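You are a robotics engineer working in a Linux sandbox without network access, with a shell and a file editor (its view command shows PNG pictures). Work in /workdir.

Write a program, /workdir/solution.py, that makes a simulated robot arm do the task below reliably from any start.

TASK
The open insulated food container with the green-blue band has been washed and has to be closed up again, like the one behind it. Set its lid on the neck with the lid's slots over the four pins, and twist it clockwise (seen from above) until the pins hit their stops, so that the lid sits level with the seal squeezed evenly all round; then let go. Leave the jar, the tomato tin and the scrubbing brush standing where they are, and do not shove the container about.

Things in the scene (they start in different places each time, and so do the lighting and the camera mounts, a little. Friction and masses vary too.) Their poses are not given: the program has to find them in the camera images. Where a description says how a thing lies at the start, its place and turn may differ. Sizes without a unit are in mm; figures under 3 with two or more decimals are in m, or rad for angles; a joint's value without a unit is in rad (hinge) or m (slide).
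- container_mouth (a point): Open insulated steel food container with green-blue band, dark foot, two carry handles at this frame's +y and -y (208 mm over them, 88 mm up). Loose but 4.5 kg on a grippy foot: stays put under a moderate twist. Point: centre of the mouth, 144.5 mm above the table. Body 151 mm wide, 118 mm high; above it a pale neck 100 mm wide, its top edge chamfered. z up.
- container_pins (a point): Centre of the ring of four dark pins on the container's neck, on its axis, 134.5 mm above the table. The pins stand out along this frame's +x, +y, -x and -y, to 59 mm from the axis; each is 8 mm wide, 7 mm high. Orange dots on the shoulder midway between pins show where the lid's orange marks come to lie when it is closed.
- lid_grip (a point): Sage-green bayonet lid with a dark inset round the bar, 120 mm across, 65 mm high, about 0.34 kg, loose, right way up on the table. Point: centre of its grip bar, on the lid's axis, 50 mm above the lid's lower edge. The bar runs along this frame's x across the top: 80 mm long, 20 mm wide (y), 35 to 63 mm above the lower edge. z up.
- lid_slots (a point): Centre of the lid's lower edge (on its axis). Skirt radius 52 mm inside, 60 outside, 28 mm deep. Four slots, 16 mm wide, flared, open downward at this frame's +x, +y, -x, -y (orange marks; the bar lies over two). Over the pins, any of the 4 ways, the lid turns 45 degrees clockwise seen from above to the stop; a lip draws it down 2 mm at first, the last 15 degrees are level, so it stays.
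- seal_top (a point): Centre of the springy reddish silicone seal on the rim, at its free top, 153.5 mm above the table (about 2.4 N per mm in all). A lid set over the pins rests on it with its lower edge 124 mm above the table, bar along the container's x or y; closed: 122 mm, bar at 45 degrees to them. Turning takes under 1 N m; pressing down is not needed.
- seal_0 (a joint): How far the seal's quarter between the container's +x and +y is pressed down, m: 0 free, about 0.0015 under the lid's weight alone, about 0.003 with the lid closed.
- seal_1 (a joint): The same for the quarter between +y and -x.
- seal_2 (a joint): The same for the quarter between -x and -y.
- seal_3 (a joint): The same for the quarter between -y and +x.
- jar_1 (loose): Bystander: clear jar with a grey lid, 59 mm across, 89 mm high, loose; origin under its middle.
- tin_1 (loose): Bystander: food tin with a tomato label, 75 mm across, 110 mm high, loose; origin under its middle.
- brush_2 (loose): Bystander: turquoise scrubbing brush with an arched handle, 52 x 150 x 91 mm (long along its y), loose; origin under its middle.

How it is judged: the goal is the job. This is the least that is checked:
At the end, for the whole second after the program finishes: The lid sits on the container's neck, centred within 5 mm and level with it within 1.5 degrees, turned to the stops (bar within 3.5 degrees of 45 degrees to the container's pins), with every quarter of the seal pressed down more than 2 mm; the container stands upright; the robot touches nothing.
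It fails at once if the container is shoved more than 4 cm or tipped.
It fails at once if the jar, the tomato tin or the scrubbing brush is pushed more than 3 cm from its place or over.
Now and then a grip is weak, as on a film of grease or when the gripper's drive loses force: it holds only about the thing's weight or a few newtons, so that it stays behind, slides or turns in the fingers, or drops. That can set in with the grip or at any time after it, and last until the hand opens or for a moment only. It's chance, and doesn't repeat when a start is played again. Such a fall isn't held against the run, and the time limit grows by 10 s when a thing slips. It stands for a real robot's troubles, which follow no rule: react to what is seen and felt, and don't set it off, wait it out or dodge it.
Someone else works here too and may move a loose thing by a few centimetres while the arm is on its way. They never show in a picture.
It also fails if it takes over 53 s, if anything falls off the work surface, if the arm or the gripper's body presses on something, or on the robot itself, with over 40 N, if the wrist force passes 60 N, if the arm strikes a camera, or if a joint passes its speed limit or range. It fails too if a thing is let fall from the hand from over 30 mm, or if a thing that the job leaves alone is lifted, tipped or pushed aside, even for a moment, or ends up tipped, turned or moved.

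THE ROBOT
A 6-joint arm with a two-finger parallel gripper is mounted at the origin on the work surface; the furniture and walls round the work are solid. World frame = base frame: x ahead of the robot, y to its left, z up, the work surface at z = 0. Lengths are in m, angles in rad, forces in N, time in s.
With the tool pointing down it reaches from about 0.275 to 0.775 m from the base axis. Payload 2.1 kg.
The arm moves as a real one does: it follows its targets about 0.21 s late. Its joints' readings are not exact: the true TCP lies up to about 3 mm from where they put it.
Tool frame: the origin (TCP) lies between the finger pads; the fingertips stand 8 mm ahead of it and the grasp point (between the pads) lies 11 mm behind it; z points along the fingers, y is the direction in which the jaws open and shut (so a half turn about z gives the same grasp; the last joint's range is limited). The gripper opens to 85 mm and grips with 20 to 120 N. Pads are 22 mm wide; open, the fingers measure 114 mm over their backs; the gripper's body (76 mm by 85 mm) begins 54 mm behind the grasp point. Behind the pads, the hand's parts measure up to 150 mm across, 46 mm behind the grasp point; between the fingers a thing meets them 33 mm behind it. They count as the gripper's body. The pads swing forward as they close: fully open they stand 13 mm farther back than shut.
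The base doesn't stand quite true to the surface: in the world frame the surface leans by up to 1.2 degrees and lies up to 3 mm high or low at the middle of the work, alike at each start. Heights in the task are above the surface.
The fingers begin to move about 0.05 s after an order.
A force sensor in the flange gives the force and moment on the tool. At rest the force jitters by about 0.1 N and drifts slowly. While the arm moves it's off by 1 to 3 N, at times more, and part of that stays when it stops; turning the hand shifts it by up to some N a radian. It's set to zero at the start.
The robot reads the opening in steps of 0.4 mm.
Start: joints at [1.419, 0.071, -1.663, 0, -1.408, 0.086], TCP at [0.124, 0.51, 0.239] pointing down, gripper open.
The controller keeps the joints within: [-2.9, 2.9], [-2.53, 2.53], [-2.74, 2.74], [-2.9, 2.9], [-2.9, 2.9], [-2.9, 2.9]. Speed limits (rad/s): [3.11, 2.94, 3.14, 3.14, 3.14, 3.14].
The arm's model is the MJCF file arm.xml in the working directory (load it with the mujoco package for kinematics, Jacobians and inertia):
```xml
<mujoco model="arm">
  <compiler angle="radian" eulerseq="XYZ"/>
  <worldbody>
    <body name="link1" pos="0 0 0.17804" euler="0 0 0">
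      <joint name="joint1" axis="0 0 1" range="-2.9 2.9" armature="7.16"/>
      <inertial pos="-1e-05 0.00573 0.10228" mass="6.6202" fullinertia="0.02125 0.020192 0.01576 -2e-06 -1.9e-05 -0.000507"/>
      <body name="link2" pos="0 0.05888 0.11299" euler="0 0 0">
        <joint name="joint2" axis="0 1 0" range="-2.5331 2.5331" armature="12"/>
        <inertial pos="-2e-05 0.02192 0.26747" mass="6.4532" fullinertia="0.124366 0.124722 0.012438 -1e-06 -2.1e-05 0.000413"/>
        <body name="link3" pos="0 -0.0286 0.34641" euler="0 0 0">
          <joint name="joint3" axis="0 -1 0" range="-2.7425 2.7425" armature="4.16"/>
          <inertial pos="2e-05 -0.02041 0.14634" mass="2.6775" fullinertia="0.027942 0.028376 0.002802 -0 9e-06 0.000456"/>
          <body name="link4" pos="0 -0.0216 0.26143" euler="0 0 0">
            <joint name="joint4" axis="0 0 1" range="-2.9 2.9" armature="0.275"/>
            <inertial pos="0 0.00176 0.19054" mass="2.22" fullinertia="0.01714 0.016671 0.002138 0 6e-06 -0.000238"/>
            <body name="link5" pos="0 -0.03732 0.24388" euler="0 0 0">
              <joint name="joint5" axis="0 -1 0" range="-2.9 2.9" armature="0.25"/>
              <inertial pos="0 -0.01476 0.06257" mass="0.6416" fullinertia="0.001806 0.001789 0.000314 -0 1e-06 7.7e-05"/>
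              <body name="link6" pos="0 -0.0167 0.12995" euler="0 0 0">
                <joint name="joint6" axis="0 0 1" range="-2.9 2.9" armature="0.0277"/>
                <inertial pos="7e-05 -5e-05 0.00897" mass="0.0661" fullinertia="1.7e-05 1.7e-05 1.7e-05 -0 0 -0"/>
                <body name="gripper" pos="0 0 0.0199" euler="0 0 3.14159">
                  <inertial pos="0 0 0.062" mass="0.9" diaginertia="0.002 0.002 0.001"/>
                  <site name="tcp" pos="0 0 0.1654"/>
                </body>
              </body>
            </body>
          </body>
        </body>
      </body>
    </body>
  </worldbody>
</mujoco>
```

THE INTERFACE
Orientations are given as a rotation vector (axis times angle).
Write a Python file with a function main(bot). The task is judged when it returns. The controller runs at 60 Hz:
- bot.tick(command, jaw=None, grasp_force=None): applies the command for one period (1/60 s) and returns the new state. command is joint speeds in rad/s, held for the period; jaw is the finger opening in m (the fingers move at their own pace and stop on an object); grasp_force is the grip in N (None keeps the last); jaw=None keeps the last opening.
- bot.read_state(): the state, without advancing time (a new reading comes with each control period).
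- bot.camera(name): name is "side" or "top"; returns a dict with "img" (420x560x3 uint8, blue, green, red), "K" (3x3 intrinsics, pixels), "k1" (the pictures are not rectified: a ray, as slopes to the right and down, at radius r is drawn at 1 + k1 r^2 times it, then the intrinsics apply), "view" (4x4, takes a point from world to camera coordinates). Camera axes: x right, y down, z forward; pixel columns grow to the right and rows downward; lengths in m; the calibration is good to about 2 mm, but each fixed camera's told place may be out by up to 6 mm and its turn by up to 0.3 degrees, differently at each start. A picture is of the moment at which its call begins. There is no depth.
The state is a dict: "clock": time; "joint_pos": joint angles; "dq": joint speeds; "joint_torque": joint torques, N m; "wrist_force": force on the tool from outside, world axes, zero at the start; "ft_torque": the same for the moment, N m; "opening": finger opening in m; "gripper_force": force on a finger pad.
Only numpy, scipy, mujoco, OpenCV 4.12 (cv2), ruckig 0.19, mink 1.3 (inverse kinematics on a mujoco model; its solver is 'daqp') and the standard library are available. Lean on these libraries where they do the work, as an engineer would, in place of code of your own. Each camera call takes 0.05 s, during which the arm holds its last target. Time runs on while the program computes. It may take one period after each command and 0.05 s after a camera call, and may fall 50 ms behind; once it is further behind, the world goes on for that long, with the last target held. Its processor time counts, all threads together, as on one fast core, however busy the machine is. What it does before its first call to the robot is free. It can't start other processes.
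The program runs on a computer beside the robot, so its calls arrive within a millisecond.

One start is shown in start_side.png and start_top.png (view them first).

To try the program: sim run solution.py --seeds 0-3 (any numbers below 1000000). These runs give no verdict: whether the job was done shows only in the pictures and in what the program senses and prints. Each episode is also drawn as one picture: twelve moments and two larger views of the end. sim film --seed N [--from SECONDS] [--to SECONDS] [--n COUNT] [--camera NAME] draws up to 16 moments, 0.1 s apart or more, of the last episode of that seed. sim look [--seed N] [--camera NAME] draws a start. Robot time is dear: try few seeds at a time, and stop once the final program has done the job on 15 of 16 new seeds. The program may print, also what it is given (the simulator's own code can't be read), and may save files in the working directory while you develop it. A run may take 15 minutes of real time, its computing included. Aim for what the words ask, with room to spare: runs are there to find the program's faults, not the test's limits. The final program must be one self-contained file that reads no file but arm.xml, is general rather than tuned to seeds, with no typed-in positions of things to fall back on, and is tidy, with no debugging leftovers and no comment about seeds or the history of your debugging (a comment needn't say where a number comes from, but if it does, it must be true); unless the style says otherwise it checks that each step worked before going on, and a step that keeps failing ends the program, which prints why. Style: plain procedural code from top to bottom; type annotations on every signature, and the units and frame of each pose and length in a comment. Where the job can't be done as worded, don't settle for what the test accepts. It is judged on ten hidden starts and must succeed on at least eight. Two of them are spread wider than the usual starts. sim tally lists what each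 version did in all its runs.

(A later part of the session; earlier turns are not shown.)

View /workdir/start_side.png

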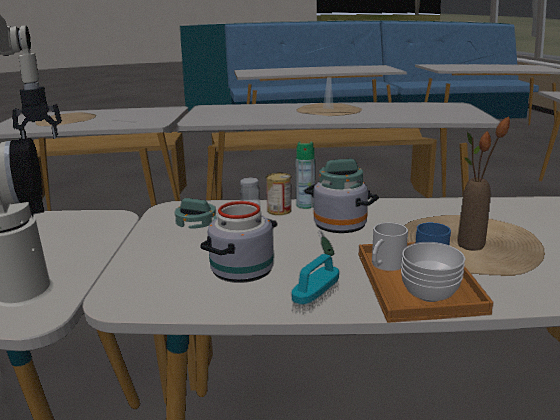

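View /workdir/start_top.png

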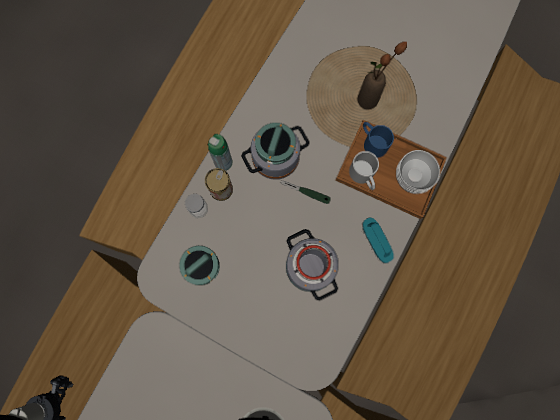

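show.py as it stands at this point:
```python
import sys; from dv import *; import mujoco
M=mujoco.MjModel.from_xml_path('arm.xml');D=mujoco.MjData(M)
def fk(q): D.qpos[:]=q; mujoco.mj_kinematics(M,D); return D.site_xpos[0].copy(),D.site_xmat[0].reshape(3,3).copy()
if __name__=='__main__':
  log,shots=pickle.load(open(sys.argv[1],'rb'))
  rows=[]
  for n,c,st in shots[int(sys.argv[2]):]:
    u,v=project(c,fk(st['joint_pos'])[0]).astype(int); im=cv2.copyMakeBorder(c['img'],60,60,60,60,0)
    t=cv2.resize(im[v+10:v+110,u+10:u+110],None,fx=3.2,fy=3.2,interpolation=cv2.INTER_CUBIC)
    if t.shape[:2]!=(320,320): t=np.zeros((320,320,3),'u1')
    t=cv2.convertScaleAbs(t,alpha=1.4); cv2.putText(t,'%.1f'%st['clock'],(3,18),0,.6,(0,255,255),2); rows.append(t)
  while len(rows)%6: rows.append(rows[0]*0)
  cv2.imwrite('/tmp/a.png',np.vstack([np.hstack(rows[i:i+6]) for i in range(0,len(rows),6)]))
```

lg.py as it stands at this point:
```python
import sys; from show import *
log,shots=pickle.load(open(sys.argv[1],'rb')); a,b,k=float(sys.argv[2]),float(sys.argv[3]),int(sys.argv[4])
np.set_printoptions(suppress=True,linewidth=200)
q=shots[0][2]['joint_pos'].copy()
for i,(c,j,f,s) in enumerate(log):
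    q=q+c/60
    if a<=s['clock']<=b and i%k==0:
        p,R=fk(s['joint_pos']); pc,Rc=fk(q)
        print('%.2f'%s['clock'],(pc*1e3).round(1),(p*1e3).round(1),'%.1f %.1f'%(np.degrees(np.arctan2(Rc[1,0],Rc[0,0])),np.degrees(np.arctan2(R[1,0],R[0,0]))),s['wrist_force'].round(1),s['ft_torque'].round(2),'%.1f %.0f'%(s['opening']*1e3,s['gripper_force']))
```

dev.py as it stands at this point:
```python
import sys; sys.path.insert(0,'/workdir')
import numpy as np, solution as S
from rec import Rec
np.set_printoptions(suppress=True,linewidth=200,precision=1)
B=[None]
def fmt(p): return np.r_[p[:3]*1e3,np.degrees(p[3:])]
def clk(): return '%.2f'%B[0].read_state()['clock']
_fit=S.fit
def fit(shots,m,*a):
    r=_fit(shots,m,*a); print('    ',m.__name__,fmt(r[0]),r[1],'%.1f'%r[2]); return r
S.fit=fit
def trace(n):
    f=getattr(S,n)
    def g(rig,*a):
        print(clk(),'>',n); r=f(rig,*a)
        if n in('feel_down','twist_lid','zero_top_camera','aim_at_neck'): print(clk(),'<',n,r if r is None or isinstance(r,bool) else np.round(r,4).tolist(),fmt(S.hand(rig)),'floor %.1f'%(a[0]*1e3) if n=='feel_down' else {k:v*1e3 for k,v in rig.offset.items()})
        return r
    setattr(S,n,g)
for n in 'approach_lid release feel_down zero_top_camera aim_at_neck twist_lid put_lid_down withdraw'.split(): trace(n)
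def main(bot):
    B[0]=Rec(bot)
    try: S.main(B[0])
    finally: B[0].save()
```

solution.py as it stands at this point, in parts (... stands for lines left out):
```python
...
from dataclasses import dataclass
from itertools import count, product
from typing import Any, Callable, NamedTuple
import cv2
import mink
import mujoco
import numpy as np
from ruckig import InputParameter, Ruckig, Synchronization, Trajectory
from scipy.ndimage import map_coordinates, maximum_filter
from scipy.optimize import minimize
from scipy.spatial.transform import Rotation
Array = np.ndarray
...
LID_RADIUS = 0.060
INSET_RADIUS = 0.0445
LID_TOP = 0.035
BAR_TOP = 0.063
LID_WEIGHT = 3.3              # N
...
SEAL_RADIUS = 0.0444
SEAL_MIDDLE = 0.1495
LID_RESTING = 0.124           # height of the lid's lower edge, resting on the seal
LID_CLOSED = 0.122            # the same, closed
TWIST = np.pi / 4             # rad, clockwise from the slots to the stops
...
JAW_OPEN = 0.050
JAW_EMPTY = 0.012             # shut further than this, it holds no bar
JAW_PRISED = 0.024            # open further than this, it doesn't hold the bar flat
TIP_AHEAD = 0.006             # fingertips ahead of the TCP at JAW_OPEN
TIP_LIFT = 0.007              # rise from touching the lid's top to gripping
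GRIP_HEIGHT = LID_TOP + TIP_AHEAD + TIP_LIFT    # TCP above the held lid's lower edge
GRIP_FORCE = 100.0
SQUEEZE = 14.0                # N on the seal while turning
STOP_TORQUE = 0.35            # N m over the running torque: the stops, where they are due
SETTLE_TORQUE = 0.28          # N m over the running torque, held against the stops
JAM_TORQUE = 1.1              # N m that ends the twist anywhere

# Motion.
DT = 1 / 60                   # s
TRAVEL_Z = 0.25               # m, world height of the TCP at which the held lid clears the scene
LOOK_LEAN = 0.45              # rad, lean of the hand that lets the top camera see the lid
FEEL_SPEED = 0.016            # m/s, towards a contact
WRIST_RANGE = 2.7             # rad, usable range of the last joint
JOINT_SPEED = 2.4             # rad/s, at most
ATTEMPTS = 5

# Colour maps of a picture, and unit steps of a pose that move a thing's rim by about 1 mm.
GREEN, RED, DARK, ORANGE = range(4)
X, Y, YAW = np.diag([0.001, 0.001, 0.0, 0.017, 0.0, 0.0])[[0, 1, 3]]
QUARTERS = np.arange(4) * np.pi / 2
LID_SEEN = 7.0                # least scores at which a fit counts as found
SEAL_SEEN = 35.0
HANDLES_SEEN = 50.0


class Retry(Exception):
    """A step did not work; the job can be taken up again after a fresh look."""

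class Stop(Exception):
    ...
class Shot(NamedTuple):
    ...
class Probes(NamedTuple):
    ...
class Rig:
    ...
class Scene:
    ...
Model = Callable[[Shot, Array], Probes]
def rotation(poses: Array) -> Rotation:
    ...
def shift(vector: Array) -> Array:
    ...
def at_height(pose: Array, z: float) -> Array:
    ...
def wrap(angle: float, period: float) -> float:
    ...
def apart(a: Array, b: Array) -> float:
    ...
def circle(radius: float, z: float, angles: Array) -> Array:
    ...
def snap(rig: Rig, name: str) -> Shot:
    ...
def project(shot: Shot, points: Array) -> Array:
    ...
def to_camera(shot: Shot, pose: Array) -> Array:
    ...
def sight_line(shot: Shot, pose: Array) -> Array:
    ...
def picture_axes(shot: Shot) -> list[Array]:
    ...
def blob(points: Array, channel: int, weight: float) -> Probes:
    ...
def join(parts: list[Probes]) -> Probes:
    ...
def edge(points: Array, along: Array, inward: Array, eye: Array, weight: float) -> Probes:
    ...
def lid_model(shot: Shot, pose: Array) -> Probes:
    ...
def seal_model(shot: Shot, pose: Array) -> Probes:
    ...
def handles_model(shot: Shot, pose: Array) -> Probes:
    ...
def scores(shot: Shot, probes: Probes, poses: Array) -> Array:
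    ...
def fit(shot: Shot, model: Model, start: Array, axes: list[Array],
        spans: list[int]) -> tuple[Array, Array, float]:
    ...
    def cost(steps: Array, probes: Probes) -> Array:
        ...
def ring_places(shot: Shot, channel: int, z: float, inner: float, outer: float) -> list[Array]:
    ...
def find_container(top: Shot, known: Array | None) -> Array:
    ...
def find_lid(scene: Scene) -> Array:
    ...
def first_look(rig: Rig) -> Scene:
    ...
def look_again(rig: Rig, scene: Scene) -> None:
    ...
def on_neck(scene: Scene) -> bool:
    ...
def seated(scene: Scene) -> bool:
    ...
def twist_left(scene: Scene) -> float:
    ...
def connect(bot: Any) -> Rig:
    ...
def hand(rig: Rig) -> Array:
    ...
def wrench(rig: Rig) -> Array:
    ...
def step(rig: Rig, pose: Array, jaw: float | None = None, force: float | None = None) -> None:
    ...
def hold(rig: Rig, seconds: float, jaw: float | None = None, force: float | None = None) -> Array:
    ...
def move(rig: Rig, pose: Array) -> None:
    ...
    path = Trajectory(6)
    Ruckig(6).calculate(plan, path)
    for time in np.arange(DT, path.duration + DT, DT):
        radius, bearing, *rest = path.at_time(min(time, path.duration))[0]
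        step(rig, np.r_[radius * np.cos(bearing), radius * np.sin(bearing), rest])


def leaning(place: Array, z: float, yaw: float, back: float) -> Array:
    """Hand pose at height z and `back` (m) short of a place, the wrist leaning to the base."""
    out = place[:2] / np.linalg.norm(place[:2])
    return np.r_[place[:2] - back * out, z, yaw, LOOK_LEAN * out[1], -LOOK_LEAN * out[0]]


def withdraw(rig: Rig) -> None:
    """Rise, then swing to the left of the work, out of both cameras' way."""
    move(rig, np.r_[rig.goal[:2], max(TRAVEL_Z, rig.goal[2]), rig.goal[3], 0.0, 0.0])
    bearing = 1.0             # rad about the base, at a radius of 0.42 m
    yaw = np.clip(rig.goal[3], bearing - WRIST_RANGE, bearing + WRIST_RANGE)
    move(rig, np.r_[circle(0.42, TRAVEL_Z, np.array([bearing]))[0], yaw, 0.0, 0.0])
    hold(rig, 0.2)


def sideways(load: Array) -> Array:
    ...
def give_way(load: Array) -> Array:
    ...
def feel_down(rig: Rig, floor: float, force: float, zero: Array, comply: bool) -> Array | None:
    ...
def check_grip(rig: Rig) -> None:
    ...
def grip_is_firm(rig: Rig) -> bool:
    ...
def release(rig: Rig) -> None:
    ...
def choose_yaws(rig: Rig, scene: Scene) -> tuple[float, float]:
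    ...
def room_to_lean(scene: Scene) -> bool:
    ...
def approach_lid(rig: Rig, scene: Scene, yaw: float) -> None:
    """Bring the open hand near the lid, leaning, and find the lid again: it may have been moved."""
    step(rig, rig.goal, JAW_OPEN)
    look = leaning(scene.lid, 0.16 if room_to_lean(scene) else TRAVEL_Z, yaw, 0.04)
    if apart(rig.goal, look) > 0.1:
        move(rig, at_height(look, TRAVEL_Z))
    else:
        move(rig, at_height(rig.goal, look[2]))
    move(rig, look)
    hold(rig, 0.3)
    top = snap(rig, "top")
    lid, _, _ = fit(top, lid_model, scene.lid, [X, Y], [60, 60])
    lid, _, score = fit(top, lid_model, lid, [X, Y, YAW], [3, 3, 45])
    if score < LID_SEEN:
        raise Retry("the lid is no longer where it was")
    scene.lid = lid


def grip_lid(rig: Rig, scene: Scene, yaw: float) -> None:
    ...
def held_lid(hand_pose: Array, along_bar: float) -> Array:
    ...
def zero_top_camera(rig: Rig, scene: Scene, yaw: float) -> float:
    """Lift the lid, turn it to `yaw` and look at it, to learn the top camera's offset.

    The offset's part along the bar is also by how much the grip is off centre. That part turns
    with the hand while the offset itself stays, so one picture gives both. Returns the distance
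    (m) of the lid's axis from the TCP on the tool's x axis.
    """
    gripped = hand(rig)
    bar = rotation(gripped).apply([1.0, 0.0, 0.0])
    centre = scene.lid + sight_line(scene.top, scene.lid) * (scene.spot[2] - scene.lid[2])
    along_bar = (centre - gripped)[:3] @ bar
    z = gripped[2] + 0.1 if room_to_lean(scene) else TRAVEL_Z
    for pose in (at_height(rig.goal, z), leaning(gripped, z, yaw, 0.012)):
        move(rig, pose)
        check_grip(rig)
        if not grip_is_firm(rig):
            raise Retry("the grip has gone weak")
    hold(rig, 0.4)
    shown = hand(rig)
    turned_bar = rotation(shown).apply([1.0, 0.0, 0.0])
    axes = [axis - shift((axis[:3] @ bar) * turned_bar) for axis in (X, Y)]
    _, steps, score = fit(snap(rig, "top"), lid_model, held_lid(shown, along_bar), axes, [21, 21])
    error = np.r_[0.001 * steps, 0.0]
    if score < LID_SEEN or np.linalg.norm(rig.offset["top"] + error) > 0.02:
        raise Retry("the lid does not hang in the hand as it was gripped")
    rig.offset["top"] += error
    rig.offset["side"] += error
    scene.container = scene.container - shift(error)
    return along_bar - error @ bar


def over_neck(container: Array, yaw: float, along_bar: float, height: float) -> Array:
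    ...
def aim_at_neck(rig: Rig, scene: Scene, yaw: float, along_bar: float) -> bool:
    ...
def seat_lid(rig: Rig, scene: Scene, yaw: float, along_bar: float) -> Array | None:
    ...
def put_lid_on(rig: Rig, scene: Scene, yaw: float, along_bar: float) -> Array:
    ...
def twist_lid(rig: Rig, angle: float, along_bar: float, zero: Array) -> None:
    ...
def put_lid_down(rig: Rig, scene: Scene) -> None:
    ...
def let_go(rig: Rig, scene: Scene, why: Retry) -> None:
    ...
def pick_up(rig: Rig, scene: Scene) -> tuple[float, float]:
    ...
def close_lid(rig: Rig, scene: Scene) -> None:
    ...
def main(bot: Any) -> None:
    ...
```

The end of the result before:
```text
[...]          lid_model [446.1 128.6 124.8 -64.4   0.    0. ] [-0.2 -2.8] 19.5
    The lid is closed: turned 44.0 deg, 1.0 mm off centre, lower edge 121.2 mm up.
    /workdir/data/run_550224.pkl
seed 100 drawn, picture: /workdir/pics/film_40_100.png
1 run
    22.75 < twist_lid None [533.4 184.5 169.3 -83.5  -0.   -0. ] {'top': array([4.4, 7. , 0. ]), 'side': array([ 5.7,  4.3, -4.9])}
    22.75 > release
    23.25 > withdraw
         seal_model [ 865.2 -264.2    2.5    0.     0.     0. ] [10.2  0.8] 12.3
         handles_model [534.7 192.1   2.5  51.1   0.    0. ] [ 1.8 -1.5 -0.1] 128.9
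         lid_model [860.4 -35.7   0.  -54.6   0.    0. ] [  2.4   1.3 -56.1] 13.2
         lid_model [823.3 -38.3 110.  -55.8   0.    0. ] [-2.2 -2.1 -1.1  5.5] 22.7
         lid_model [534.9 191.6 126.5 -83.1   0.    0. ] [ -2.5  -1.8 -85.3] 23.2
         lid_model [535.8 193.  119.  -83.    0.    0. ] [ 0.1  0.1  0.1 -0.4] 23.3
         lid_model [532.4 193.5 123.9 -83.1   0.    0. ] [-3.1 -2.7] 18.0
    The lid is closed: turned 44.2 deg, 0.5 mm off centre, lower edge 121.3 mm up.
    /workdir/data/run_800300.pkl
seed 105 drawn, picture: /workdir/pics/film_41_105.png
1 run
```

```bash
cd /workdir; python show.py data/run_550224.pkl 2; python lg.py data/run_550224.pkl 38.2 40.2 6;  python lg.py data/run_800300.pkl 21.0 23 6
```

View /tmp/a.png

```text
38.24 [451.2 118.2 169.4] [452.1 118.5 170.3] 116.2 117.5 [ 1.6  0.2 10.2] [-0.26  0.2   0.3 ] 18.1 100
38.34 [451.  118.  169.4] [452.  118.1 170.3] 115.6 116.8 [-0.  -2.1 11.1] [-0.67  0.46  0.42] 18.1 100
38.44 [450.8 117.8 169.4] [451.8 117.7 170.2] 115.0 116.3 [-0.4 -3.6 11.2] [-0.98  0.57  0.55] 18.1 100
38.54 [450.9 117.6 169.4] [451.6 117.4 170.2] 116.3 115.9 [ 0.1 -2.9 11.3] [-0.88  0.43  0.51] 18.1 100
38.64 [450.8 117.4 169.4] [451.6 117.3 170.3] 116.3 116.1 [ 1.1 -0.1 10.4] [-0.38  0.22  0.33] 18.1 100
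38.74 [450.7 117.4 169.4] [451.6 117.3 170.3] 116.2 116.2 [ 1.7  1.1 10.2] [-0.13  0.12  0.2 ] 18.1 100
38.84 [450.7 117.3 169.4] [451.6 117.3 170.3] 116.1 116.2 [1.8 1.1 9.6] [-0.06  0.06  0.17] 18.1 100
38.94 [450.6 117.3 169.4] [451.6 117.2 170.3] 115.9 116.2 [2.3 1.4 9.7] [-0.02  0.01  0.23] 18.1 100
39.04 [450.6 117.3 169.4] [451.5 117.2 170.3] 115.8 116.1 [2.4 0.9 9.7] [-0.13  0.05  0.3 ] 18.1 100
39.14 [450.6 117.3 169.4] [451.5 117.1 170.3] 115.7 116.0 [2.2 0.8 9.8] [-0.18  0.1   0.37] 18.1 100
39.24 [450.5 117.2 169.4] [451.4 117.1 170.3] 115.7 115.9 [1.5 0.2 9.6] [-0.25  0.19  0.42] 18.1 100
39.34 [450.5 117.2 169.4] [451.4 117.  170.3] 115.6 115.8 [1.3 0.8 9.8] [-0.24  0.22  0.44] 18.1 100
39.44 [450.4 117.1 169.4] [451.3 117.  170.3] 115.6 115.8 [1.4 0.6 9.9] [-0.19  0.21  0.44] 18.1 100
39.54 [450.3 117.1 169.4] [451.3 117.  170.3] 115.6 115.7 [1.1 0.8 9.6] [-0.16  0.23  0.39] 18.1 100
39.64 [450.3 117.  169.4] [451.2 116.9 170.3] 115.6 115.7 [1.2 1.2 9.3] [-0.09  0.15  0.36] 18.1 100
39.74 [450.3 117.  169.4] [451.2 116.9 170.3] 115.5 115.7 [1.4 1.4 9.3] [-0.07  0.14  0.36] 18.1 100
39.84 [450.2 117.  169.4] [451.1 116.9 170.3] 115.4 115.6 [0.9 1.3 9.4] [-0.1   0.19  0.38] 18.1 100
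39.94 [450.2 117.  169.4] [451.1 116.8 170.3] 115.4 115.6 [1.  1.1 9.8] [-0.11  0.24  0.41] 18.1 100
40.04 [450.2 117.  169.4] [450.8 116.9 170. ] 115.4 115.5 [ 1.3  1.8 -0. ] [ 0.03 -0.02  0.02] 24.1 0
40.14 [450.2 117.  169.4] [450.2 116.9 169.4] 115.4 115.4 [1.5 1.7 0. ] [ 0.02 -0.02  0.02] 38.8 0
21.02 [533.5 185.4 168.2] [534.6 185.7 169.4] -82.7 -81.3 [-0.4 -9.7 10.2] [0.26 0.23 0.27] 18.1 100
21.12 [533.3 185.3 168.2] [534.4 185.6 169.3] -83.3 -82.0 [ -2.2 -12.   11.1] [-0.18  0.61  0.44] 18.1 100
21.22 [533.1 185.2 168.2] [534.2 185.3 169.2] -83.9 -82.6 [ -3.2 -13.5  12.5] [-0.49  0.92  0.57] 18.1 100
21.32 [533.  185.  168.2] [533.9 185.  169.2] -82.8 -83.1 [ -3.2 -15.2  12.9] [-0.74  0.98  0.65] 18.1 100
21.42 [532.8 184.8 168.2] [533.8 184.9 169.2] -82.7 -83.1 [ -1.  -13.4  11.6] [-0.53  0.42  0.44] 18.1 100
21.52 [532.7 184.7 168.2] [533.8 184.9 169.3] -82.8 -82.9 [ -0.7 -13.1  11.5] [-0.4   0.31  0.27] 18.1 100
21.62 [532.7 184.6 168.2] [533.8 184.9 169.3] -83.0 -82.8 [ -0.1 -12.2  11. ] [-0.24  0.19  0.23] 18.1 100
21.72 [532.6 184.5 168.2] [533.7 184.9 169.3] -83.2 -82.8 [  0.6 -11.7  10.5] [-0.2   0.1   0.26] 18.1 100
21.82 [532.6 184.5 168.2] [533.7 184.9 169.3] -83.3 -82.9 [ -0.1 -11.4  11.1] [-0.13  0.17  0.33] 18.1 100
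21.92 [532.5 184.4 168.2] [533.6 184.8 169.3] -83.4 -83.0 [ -0.2 -11.9  11. ] [-0.2   0.25  0.38] 18.1 100
22.02 [532.5 184.4 168.2] [533.5 184.7 169.3] -83.5 -83.2 [ -0.5 -11.9  11.6] [-0.22  0.36  0.42] 18.1 100
22.12 [532.4 184.3 168.2] [533.5 184.7 169.3] -83.6 -83.3 [ -0.1 -12.1  11.4] [-0.26  0.29  0.43] 18.1 100
22.22 [532.4 184.2 168.2] [533.4 184.6 169.3] -83.6 -83.3 [  0.8 -11.8  11.2] [-0.2   0.18  0.46] 18.1 100
22.32 [532.3 184.2 168.2] [533.4 184.6 169.3] -83.6 -83.4 [  0.7 -11.3  11.3] [-0.14  0.13  0.48] 18.1 100
22.42 [532.3 184.2 168.2] [533.4 184.5 169.3] -83.7 -83.5 [  1.  -11.5  11.3] [-0.13  0.1   0.5 ] 18.1 100
22.52 [532.3 184.1 168.2] [533.4 184.5 169.3] -83.7 -83.5 [  0.8 -10.8  10.9] [-0.07  0.11  0.53] 18.1 100
22.62 [532.3 184.1 168.2] [533.4 184.5 169.3] -83.7 -83.5 [  1.  -10.8  10.9] [-0.03  0.1   0.55] 18.1 100
22.72 [532.3 184.1 168.2] [533.4 184.5 169.3] -83.7 -83.5 [  0.8 -10.6  10.9] [-0.04  0.09  0.55] 18.1 100
22.82 [532.3 184.1 168.2] [533.4 184.5 169.3] -83.7 -83.5 [  0.5 -10.5  10.1] [-0.01  0.07  0.44] 19.6 29
22.92 [532.3 184.1 168.2] [532.7 184.5 168.5] -83.7 -83.6 [-0.8 -8.6  0.4] [0.18 0.   0.11] 33.9 0
```

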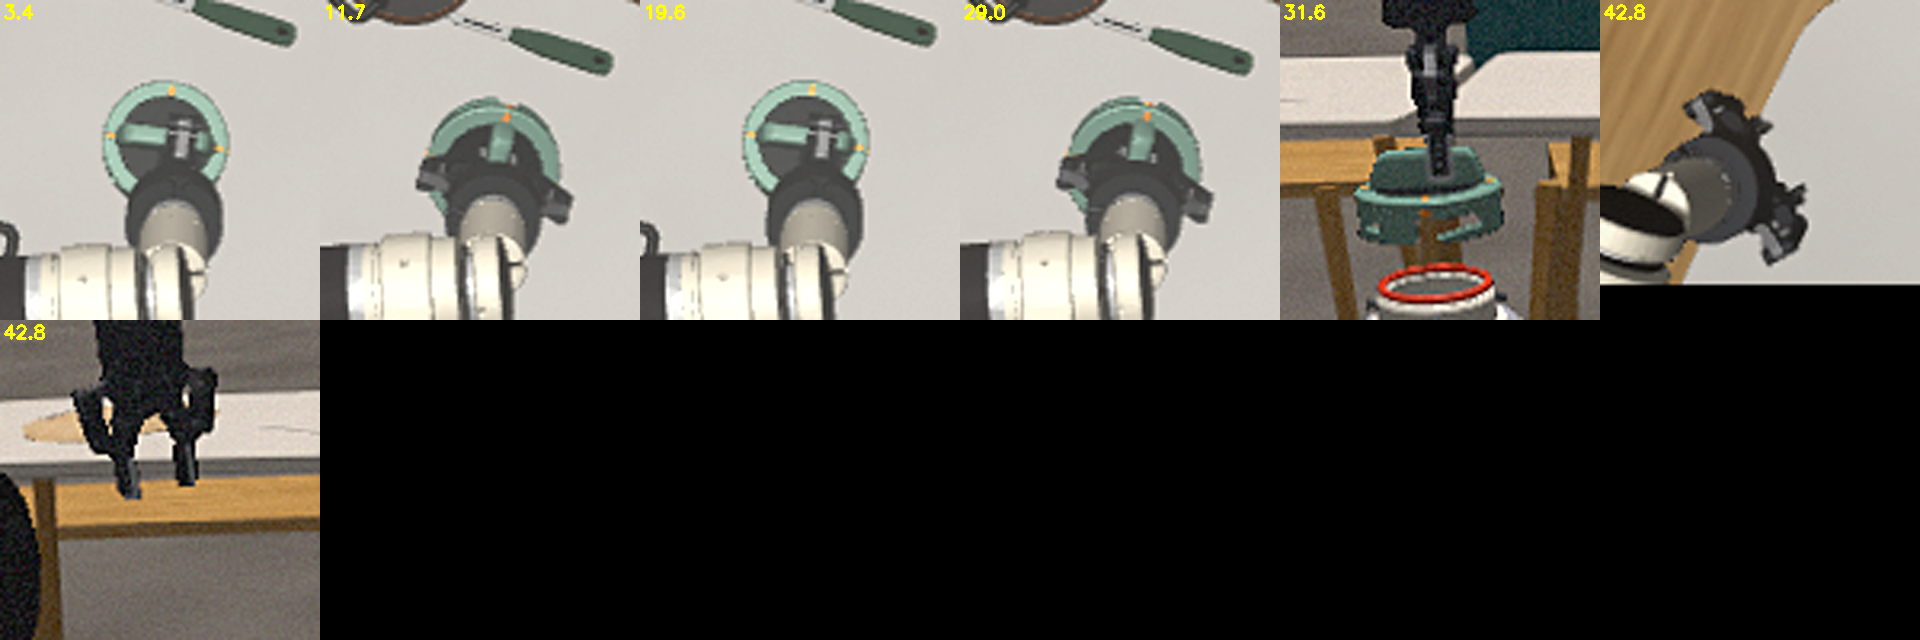

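```bash
cd /workdir; python - <<'E'
s=open('solution.py').read()
def R(a,b):
    global s
    assert s.count(a)==1,a
    s=s.replace(a,b)
a=s.index("def leaning("); b=s.index("def withdraw(")
s=s[:a]+'''def leaning(top: Shot, place: Array, z: float, yaw: float, back: float) -> Array:
    """Hand pose at world height z and `back` (m) short of a place, the wrist leaning towards the
    base so that the top camera sees past it."""
    out = place[:2] / np.linalg.norm(place[:2])
    lean = np.clip(LOOK_LEAN - sight_line(top, place)[:2] @ out, LOOK_LEAN, 0.62)
    return np.r_[place[:2] - back * out, z, yaw, lean * out[1], -lean * out[0]]


'''+s[b:]
R("LOOK_LEAN = 0.45              # rad, lean of the hand that lets the top camera see the lid","LOOK_LEAN = 0.42              # rad, lean of the hand off the top camera's line of sight")
R("leaning(scene.lid, 0.16","leaning(scene.top, scene.lid, 0.16")
R("leaning(gripped,","leaning(scene.top, gripped,")
R("    if score < LID_SEEN or np.linalg.norm(rig.offset","    if score < HELD_LID_SEEN or np.linalg.norm(rig.offset")
R("SEAL_SEEN = 35.0","HELD_LID_SEEN = 4.5           # the hand may hide half of it from above\nSEAL_SEEN = 35.0")
open('solution.py','w').write(s)
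E
awk 'length>100{print FNR}' solution.py; sim run dev.py --seeds 100 | head -16; sim run solution.py --seeds 200-207
```

```text
seed 100: ran (27.31 s, 0.23 s of it while the program computed)
  peaks (forces smoothed over 0.04 s; joint_speed as a share of its limit): {'wrist_N': 20.62, 'joint_speed': 0.48}
  printed:
         seal_model [445.  117.2   0.    0.    0.    0. ] [1.  1.2] 78.8
         handles_model [445.  117.2   0.   70.6   0.    0. ] [72.5] 121.7
         seal_model [440.3 120.6   2.3  70.6   0.    0. ] [-5.8 -2.3] 79.6
         lid_model [602.2 -89.9   0.   77.6   0.    0. ] [-0.8  1.1 79.6] 20.7
         lid_model [601.8 -89.8   2.1  77.6   0.    0. ] [-0.   0.   0.   0.1] 20.7
    0.10 > approach_lid
         lid_model [602.2 -90.    0.   77.6   0.    0. ] [-0.  -0.2] 17.3
         lid_model [602.2 -90.    0.   77.6   0.    0. ] [0. 0. 0.] 17.3
    5.14 > feel_down
    8.22 < feel_down [-1.3194, 1.5304, 21.1163, 0.3961, 0.9981, -0.0137] [602.6 -90.1  38.6  77.6  -0.   -0. ] floor 11.0
    9.29 > zero_top_camera
         lid_model [ 605.4 -100.5   99.9  160.5   -5.   -33.4] [ -2.3 -11.8] 9.8
    11.91 < zero_top_camera 0.012 [590.8 -88.5 146.4 160.5  -5.  -33.4] {'top': array([ -2.3, -11.8,   0. ]), 'side': array([-7. , -8.4,  2.3])}
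seed 200: ran (29.02 s, 0.07 s of it while the program computed)
  peaks (forces smoothed over 0.04 s; joint_speed as a share of its limit): {'wrist_N': 20.63, 'joint_speed': 0.56}
  printed:
    The grip feels weak: gripping again.
    The lid is closed: turned 44.0 deg, 0.4 mm off centre, lower edge 120.8 mm up.
seed 201: ran (27.65 s, 0.12 s of it while the program computed)
  peaks (forces smoothed over 0.04 s; joint_speed as a share of its limit): {'wrist_N': 25.37, 'joint_speed': 0.48}
  printed:
    The lid is closed: turned 44.4 deg, 0.9 mm off centre, lower edge 120.4 mm up.
seed 202: ran (27.87 s, 0.05 s of it while the program computed)
  peaks (forces smoothed over 0.04 s; joint_speed as a share of its limit): {'wrist_N': 19.97, 'joint_speed': 0.51}
  printed:
    The lid is closed: turned 45.0 deg, 1.1 mm off centre, lower edge 121.9 mm up.
seed 203: ran (27.46 s, 0.06 s of it while the program computed)
  peaks (forces smoothed over 0.04 s; joint_speed as a share of its limit): {'wrist_N': 28.37, 'joint_speed': 0.51}; upsets: ['lid was moved 23 mm at 3.1 s']
  printed:
    The lid is closed: turned 45.4 deg, 0.3 mm off centre, lower edge 121.0 mm up.
seed 204: ran (26.95 s)
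  peaks (forces smoothed over 0.04 s; joint_speed as a share of its limit): {'wrist_N': 28.03, 'joint_speed': 0.49}
  printed:
    The lid is closed: turned 44.3 deg, 1.1 mm off centre, lower edge 121.7 mm up.
seed 205: ran (27.47 s)
  peaks (forces smoothed over 0.04 s; joint_speed as a share of its limit): {'wrist_N': 24.63, 'joint_speed': 0.56}; upsets: ['lid was moved 21 mm at 3.3 s']
  printed:
    The lid is closed: turned 44.8 deg, 1.5 mm off centre, lower edge 121.3 mm up.
seed 206: ran (26.97 s, 0.11 s of it while the program computed)
  peaks (forces smoothed over 0.04 s; joint_speed as a share of its limit): {'wrist_N': 22.35, 'joint_speed': 0.45}; upsets: ['lid was moved 22 mm at 3.2 s']
  printed:
    The lid is closed: turned 44.2 deg, 1.6 mm off centre, lower edge 121.6 mm up.
seed 207: ran (27.51 s, 0.12 s of it while the program computed)
  peaks (forces smoothed over 0.04 s; joint_speed as a share of its limit): {'wrist_N': 22.71, 'joint_speed': 0.57}; upsets: ['lid was moved 16 mm at 2.1 s']
  printed:
    The lid is closed: turned 44.0 deg, 1.4 mm off centre, lower edge 121.0 mm up.
seed 200 drawn, picture: /workdir/pics/film_50_200.png
seed 201 drawn, picture: /workdir/pics/film_50_201.png
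seed 202 drawn, picture: /workdir/pics/film_50_202.png
seed 203 drawn, picture: /workdir/pics/film_50_203.png
seed 204 drawn, picture: /workdir/pics/film_50_204.png
seed 205 drawn, picture: /workdir/pics/film_50_205.png
seed 206 drawn, picture: /workdir/pics/film_50_206.png
seed 207 drawn, picture: /workdir/pics/film_50_207.png
8 run
```

```bash
cd /workdir; sim run solution.py --seeds 208-215; sim tally solution.py | tail -30
```

```text
seed 208: ran (26.73 s, 0.05 s of it while the program computed)
  peaks (forces smoothed over 0.04 s; joint_speed as a share of its limit): {'wrist_N': 21.18, 'joint_speed': 0.56}
  printed:
    The lid is closed: turned 44.9 deg, 1.0 mm off centre, lower edge 121.5 mm up.
seed 209: ran (28.72 s, 0.12 s of it while the program computed)
  peaks (forces smoothed over 0.04 s; joint_speed as a share of its limit): {'wrist_N': 20.86, 'joint_speed': 0.57}
  printed:
    The grip feels weak: gripping again.
    The lid is closed: turned 45.1 deg, 0.3 mm off centre, lower edge 121.0 mm up.
seed 210: ran (28.72 s, 0.05 s of it while the program computed)
  peaks (forces smoothed over 0.04 s; joint_speed as a share of its limit): {'wrist_N': 28.62, 'joint_speed': 0.55}; upsets: ['lid was moved 23 mm at 2.6 s']
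  printed:
    The grip feels weak: gripping again.
    The lid is closed: turned 44.7 deg, 0.4 mm off centre, lower edge 121.2 mm up.
seed 211: ran (26.55 s, 0.05 s of it while the program computed)
  peaks (forces smoothed over 0.04 s; joint_speed as a share of its limit): {'wrist_N': 21.3, 'joint_speed': 0.47}; upsets: ['lid was moved 22 mm at 2.8 s']
  printed:
    The lid is closed: turned 45.1 deg, 1.6 mm off centre, lower edge 121.7 mm up.
seed 212: ran (27.42 s, 0.12 s of it while the program computed)
  peaks (forces smoothed over 0.04 s; joint_speed as a share of its limit): {'wrist_N': 25.28, 'joint_speed': 0.46}
  printed:
    The lid is closed: turned 44.9 deg, 1.8 mm off centre, lower edge 120.9 mm up.
seed 213: ran (42.35 s)
  peaks (forces smoothed over 0.04 s; joint_speed as a share of its limit): {'wrist_N': 23.2, 'joint_speed': 0.73}
  printed:
    Trying again: the lid is not in the fingers.
    The lid is closed: turned 44.5 deg, 1.0 mm off centre, lower edge 121.1 mm up.
seed 214: ran (27.0 s, 0.1 s of it while the program computed)
  peaks (forces smoothed over 0.04 s; joint_speed as a share of its limit): {'wrist_N': 19.67, 'joint_speed': 0.48}; upsets: ['lid was moved 24 mm at 2.7 s']
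  printed:
    The lid is closed: turned 44.6 deg, 0.7 mm off centre, lower edge 121.1 mm up.
seed 215: ran (27.77 s)
  peaks (forces smoothed over 0.04 s; joint_speed as a share of its limit): {'wrist_N': 25.44, 'joint_speed': 0.57}; upsets: ['lid was moved 25 mm at 2.6 s']
  printed:
    The lid is closed: turned 44.6 deg, 1.6 mm off centre, lower edge 121.0 mm up.
seed 208 drawn, picture: /workdir/pics/film_58_208.png
seed 209 drawn, picture: /workdir/pics/film_58_209.png
seed 210 drawn, picture: /workdir/pics/film_58_210.png
seed 211 drawn, picture: /workdir/pics/film_58_211.png
seed 212 drawn, picture: /workdir/pics/film_58_212.png
seed 213 drawn, picture: /workdir/pics/film_58_213.png
seed 214 drawn, picture: /workdir/pics/film_58_214.png
seed 215 drawn, picture: /workdir/pics/film_58_215.png
8 run
versions 1-1: 8 runs
version 2, exp1.py: 1 runs, on seeds 1; peak wrist force 22 N, highest fall 0 mm, largest shift of a thing to be left alone 0 mm
version 3, dev.py: 1 runs, on seeds 1; peak wrist force 22 N, highest fall 0 mm, largest shift of a thing to be left alone 0 mm
version 4, dev.py: 9 runs, on seeds 1-8; peak wrist force 25 N, highest fall 0 mm, largest shift of a thing to be left alone 2 mm
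version 5, t_a.py: 1 runs, on seeds 5; peak wrist force 20 N, highest fall 0 mm, largest shift of a thing to be left alone 0 mm
version 6, t_b.py: 1 runs, on seeds 9; peak wrist force 27 N, highest fall 0 mm, largest shift of a thing to be left alone 0 mm
version 7, t_c.py: 1 runs, on seeds 10; peak wrist force 26 N, highest fall 0 mm, largest shift of a thing to be left alone 0 mm
version 8, t_c.py: 1 runs, on seeds 10; peak wrist force 26 N, highest fall 0 mm, largest shift of a thing to be left alone 0 mm
version 9, t_b.py: 1 runs, on seeds 11; peak wrist force 33 N, highest fall 0 mm, largest shift of a thing to be left alone 0 mm
version 10, dev.py: 6 runs, on seeds 12-17; peak wrist force 26 N, highest fall 0 mm, largest shift of a thing to be left alone 0 mm
version 11, solution.py: 9 runs, on seeds 16,100-107; peak wrist force 28 N, highest fall 0 mm, largest shift of a thing to be left alone 0 mm
version 12, dev.py: 3 runs, on seeds 100,105; peak wrist force 25 N, highest fall 0 mm, largest shift of a thing to be left alone 0 mm
version 13, solution.py as it stands: 16 runs, on seeds 200-215; peak wrist force 29 N, highest fall 129 mm, largest shift of a thing to be left alone 0 mm
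```

View /workdir/pics/film_58_213.png

```bash
cd /workdir; python - <<'E'
import pickle,cv2,numpy as np
T=[]
for n in '793340 841932 266845 803736 927892 239868 278964 827303'.split():
    _,sh=pickle.load(open(f'data/run_{n}.pkl','rb')); t=[c['img'] for k,c,_ in sh if k=='top']
    T.append(cv2.convertScaleAbs(cv2.absdiff(t[0],t[-1]),alpha=5)[90:350,130:450])
cv2.imwrite('/tmp/a.png',cv2.resize(np.vstack([np.hstack(T[:4]),np.hstack(T[4:])]),None,fx=1.4,fy=1.4))
I=[cv2.imread(f) for f in sorted(__import__('glob').glob('pics/film_5[08]_2*.png'))]
cv2.imwrite('/tmp/b.png',np.vstack([np.hstack([i[800:1010,750:1080] for i in I[k:k+4]]) for k in range(0,16,4)]))
E
sim film --seed 213 --from 10 --to 16 --n 16 --camera side
```

View /tmp/a.png

View /tmp/b.png

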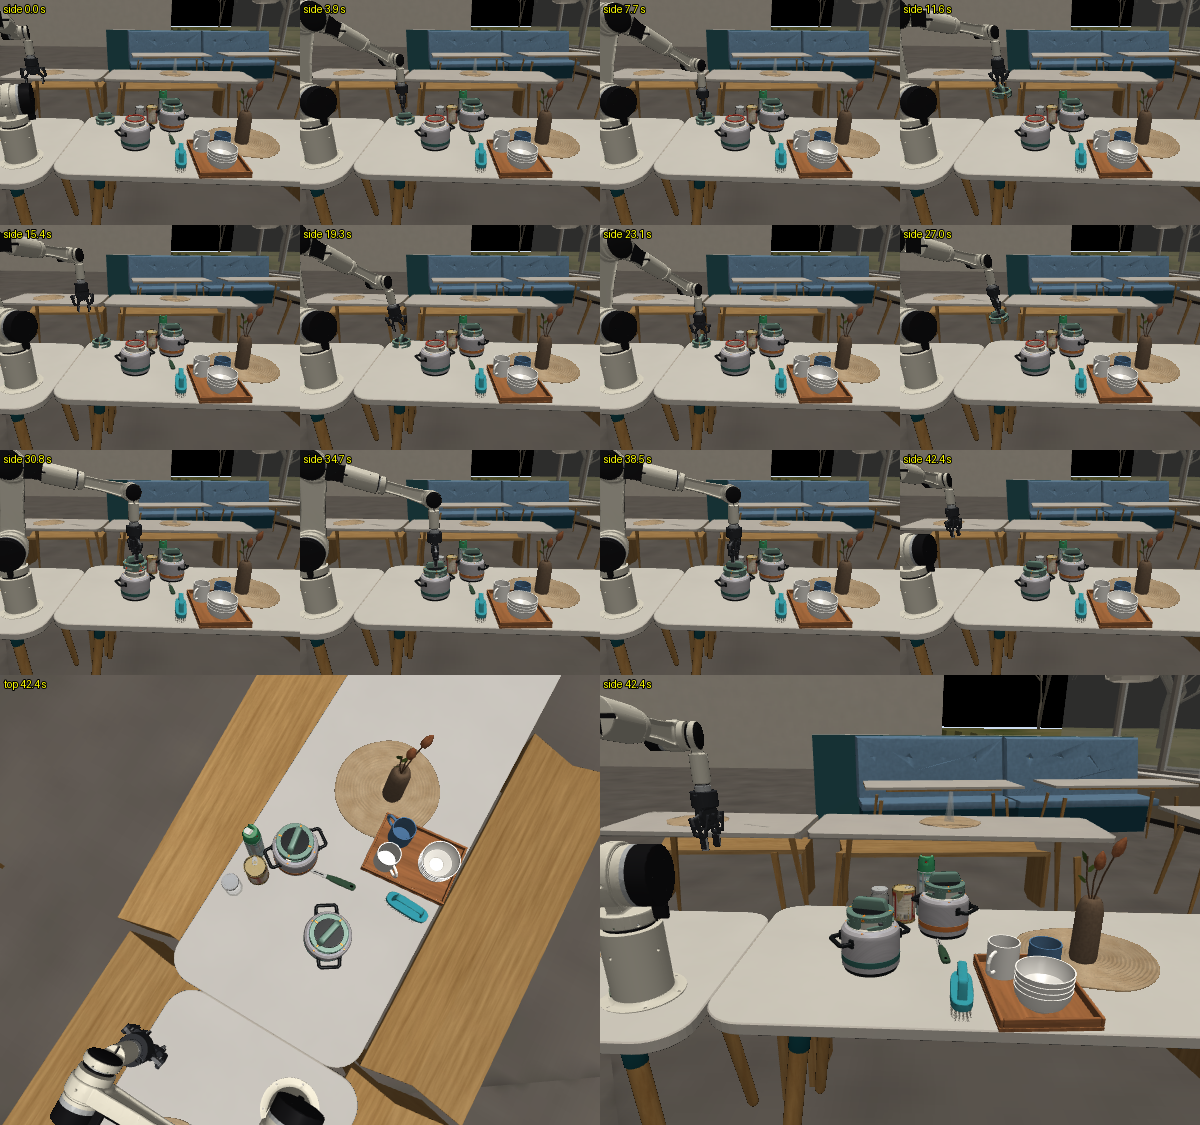

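```text
picture: /workdir/pics/part_3_213.png
```

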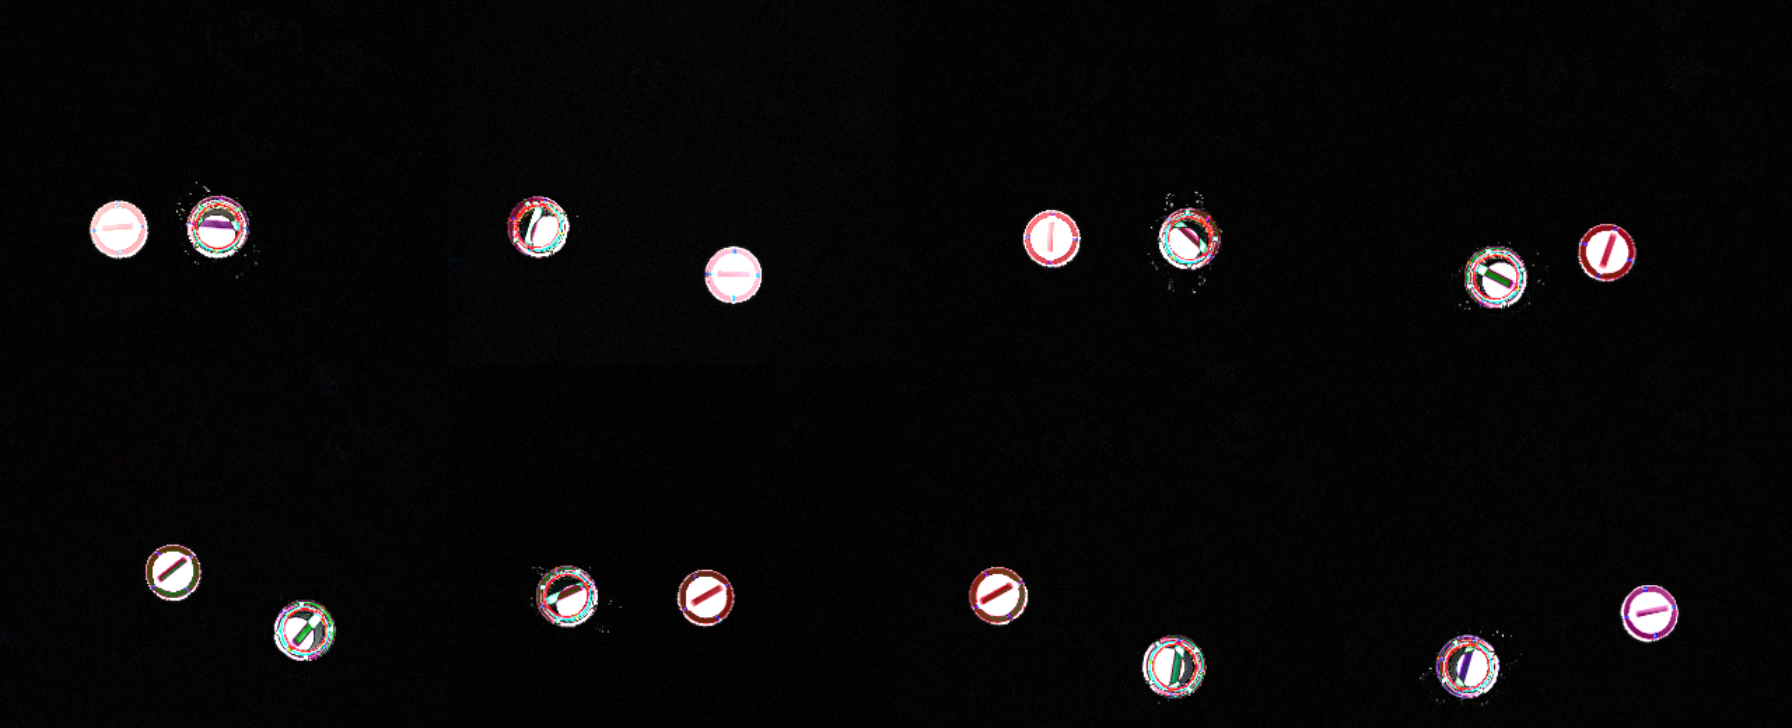

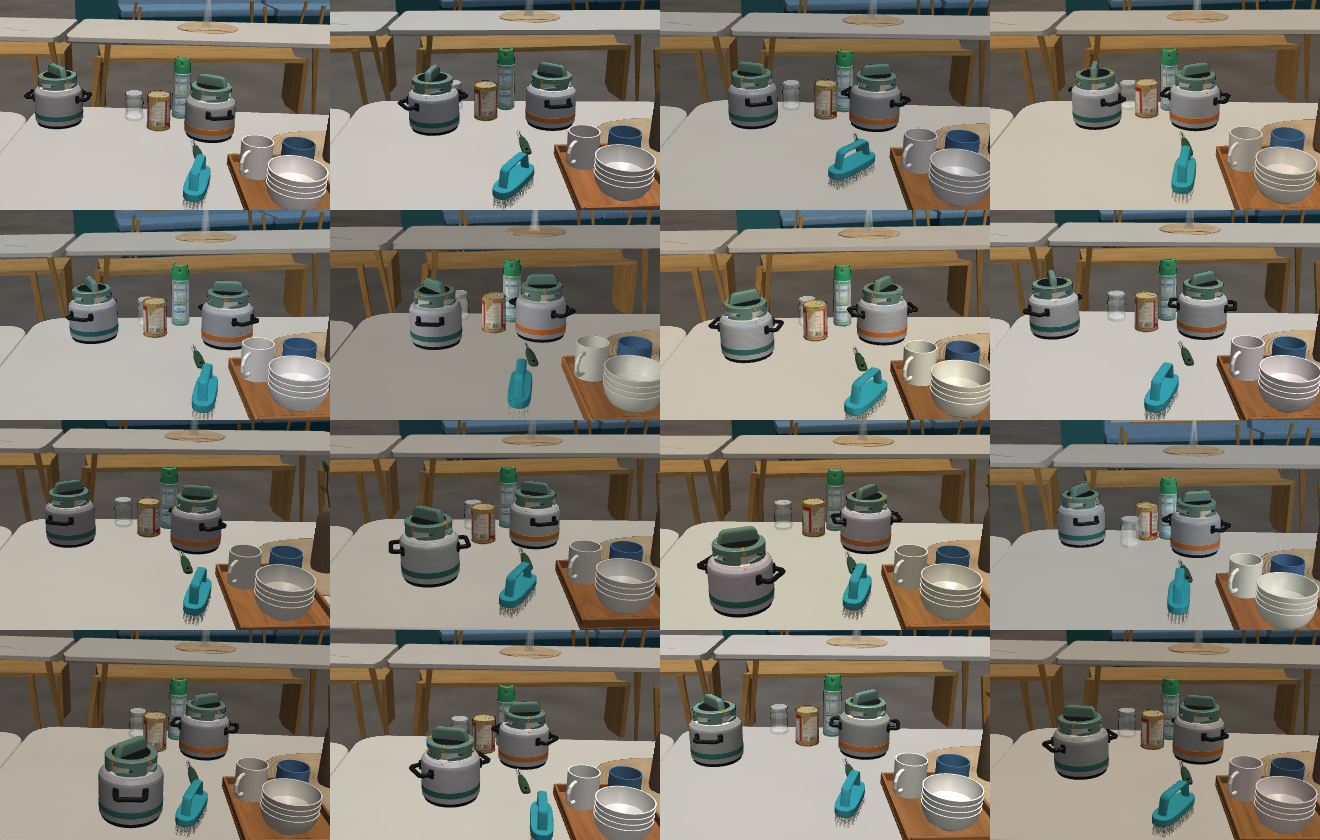

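View /workdir/pics/part_3_213.png

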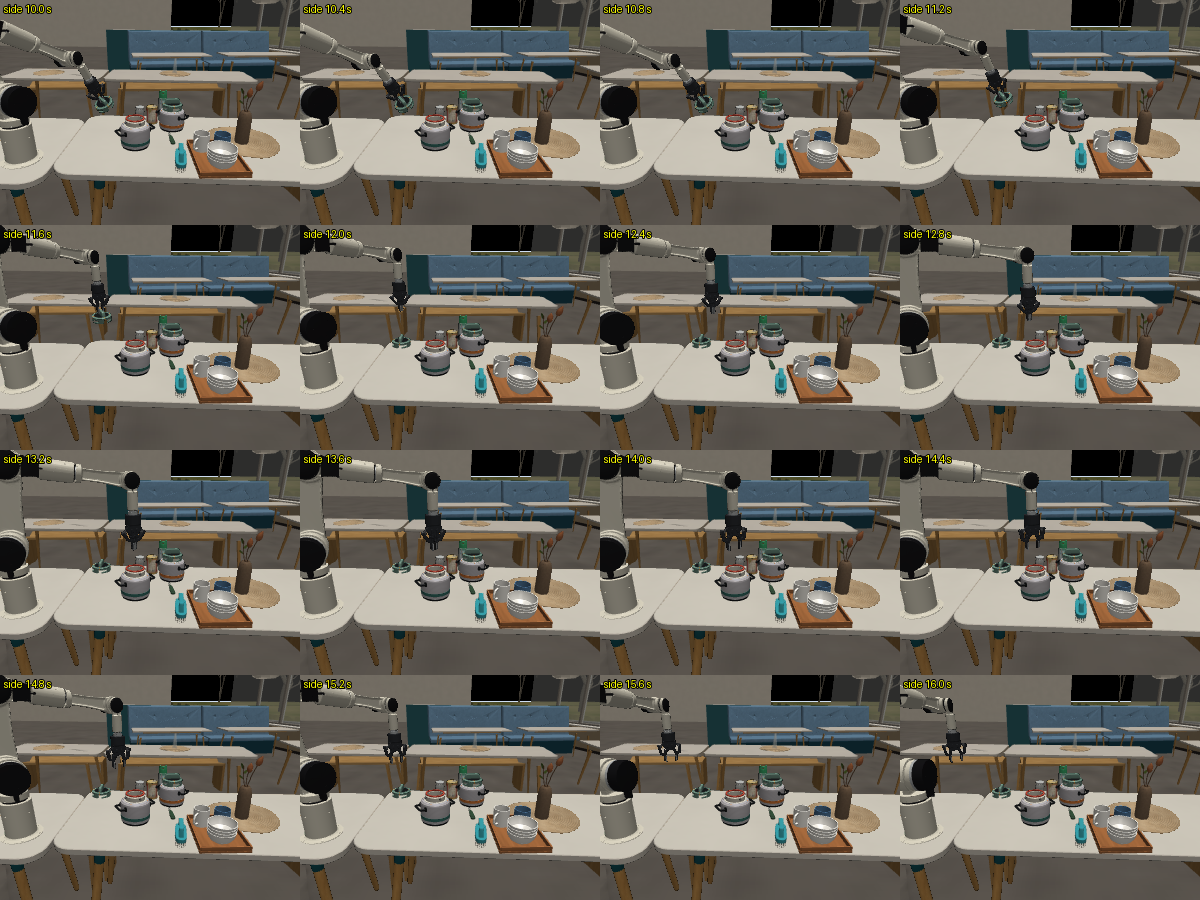

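```bash
cd /workdir; mkdir -p /tmp/devfiles; mv base.py cap.py dev.py dv.py exp1.py inj.py lg.py pl.py rec.py show.py t_?.py tv.py vis.py data /tmp/devfiles/; rm -rf __pycache__; ls; grep -n -i -E "seed|debug|lambda|open\(" solution.py; sim tally solution.py | tail -1
```

```text
arm.xml
pics
solution.py
start_side.png
start_top.png
version 13, solution.py as it stands: 16 runs, on seeds 200-215; peak wrist force 29 N, highest fall 129 mm, largest shift of a thing to be left alone 0 mm
```

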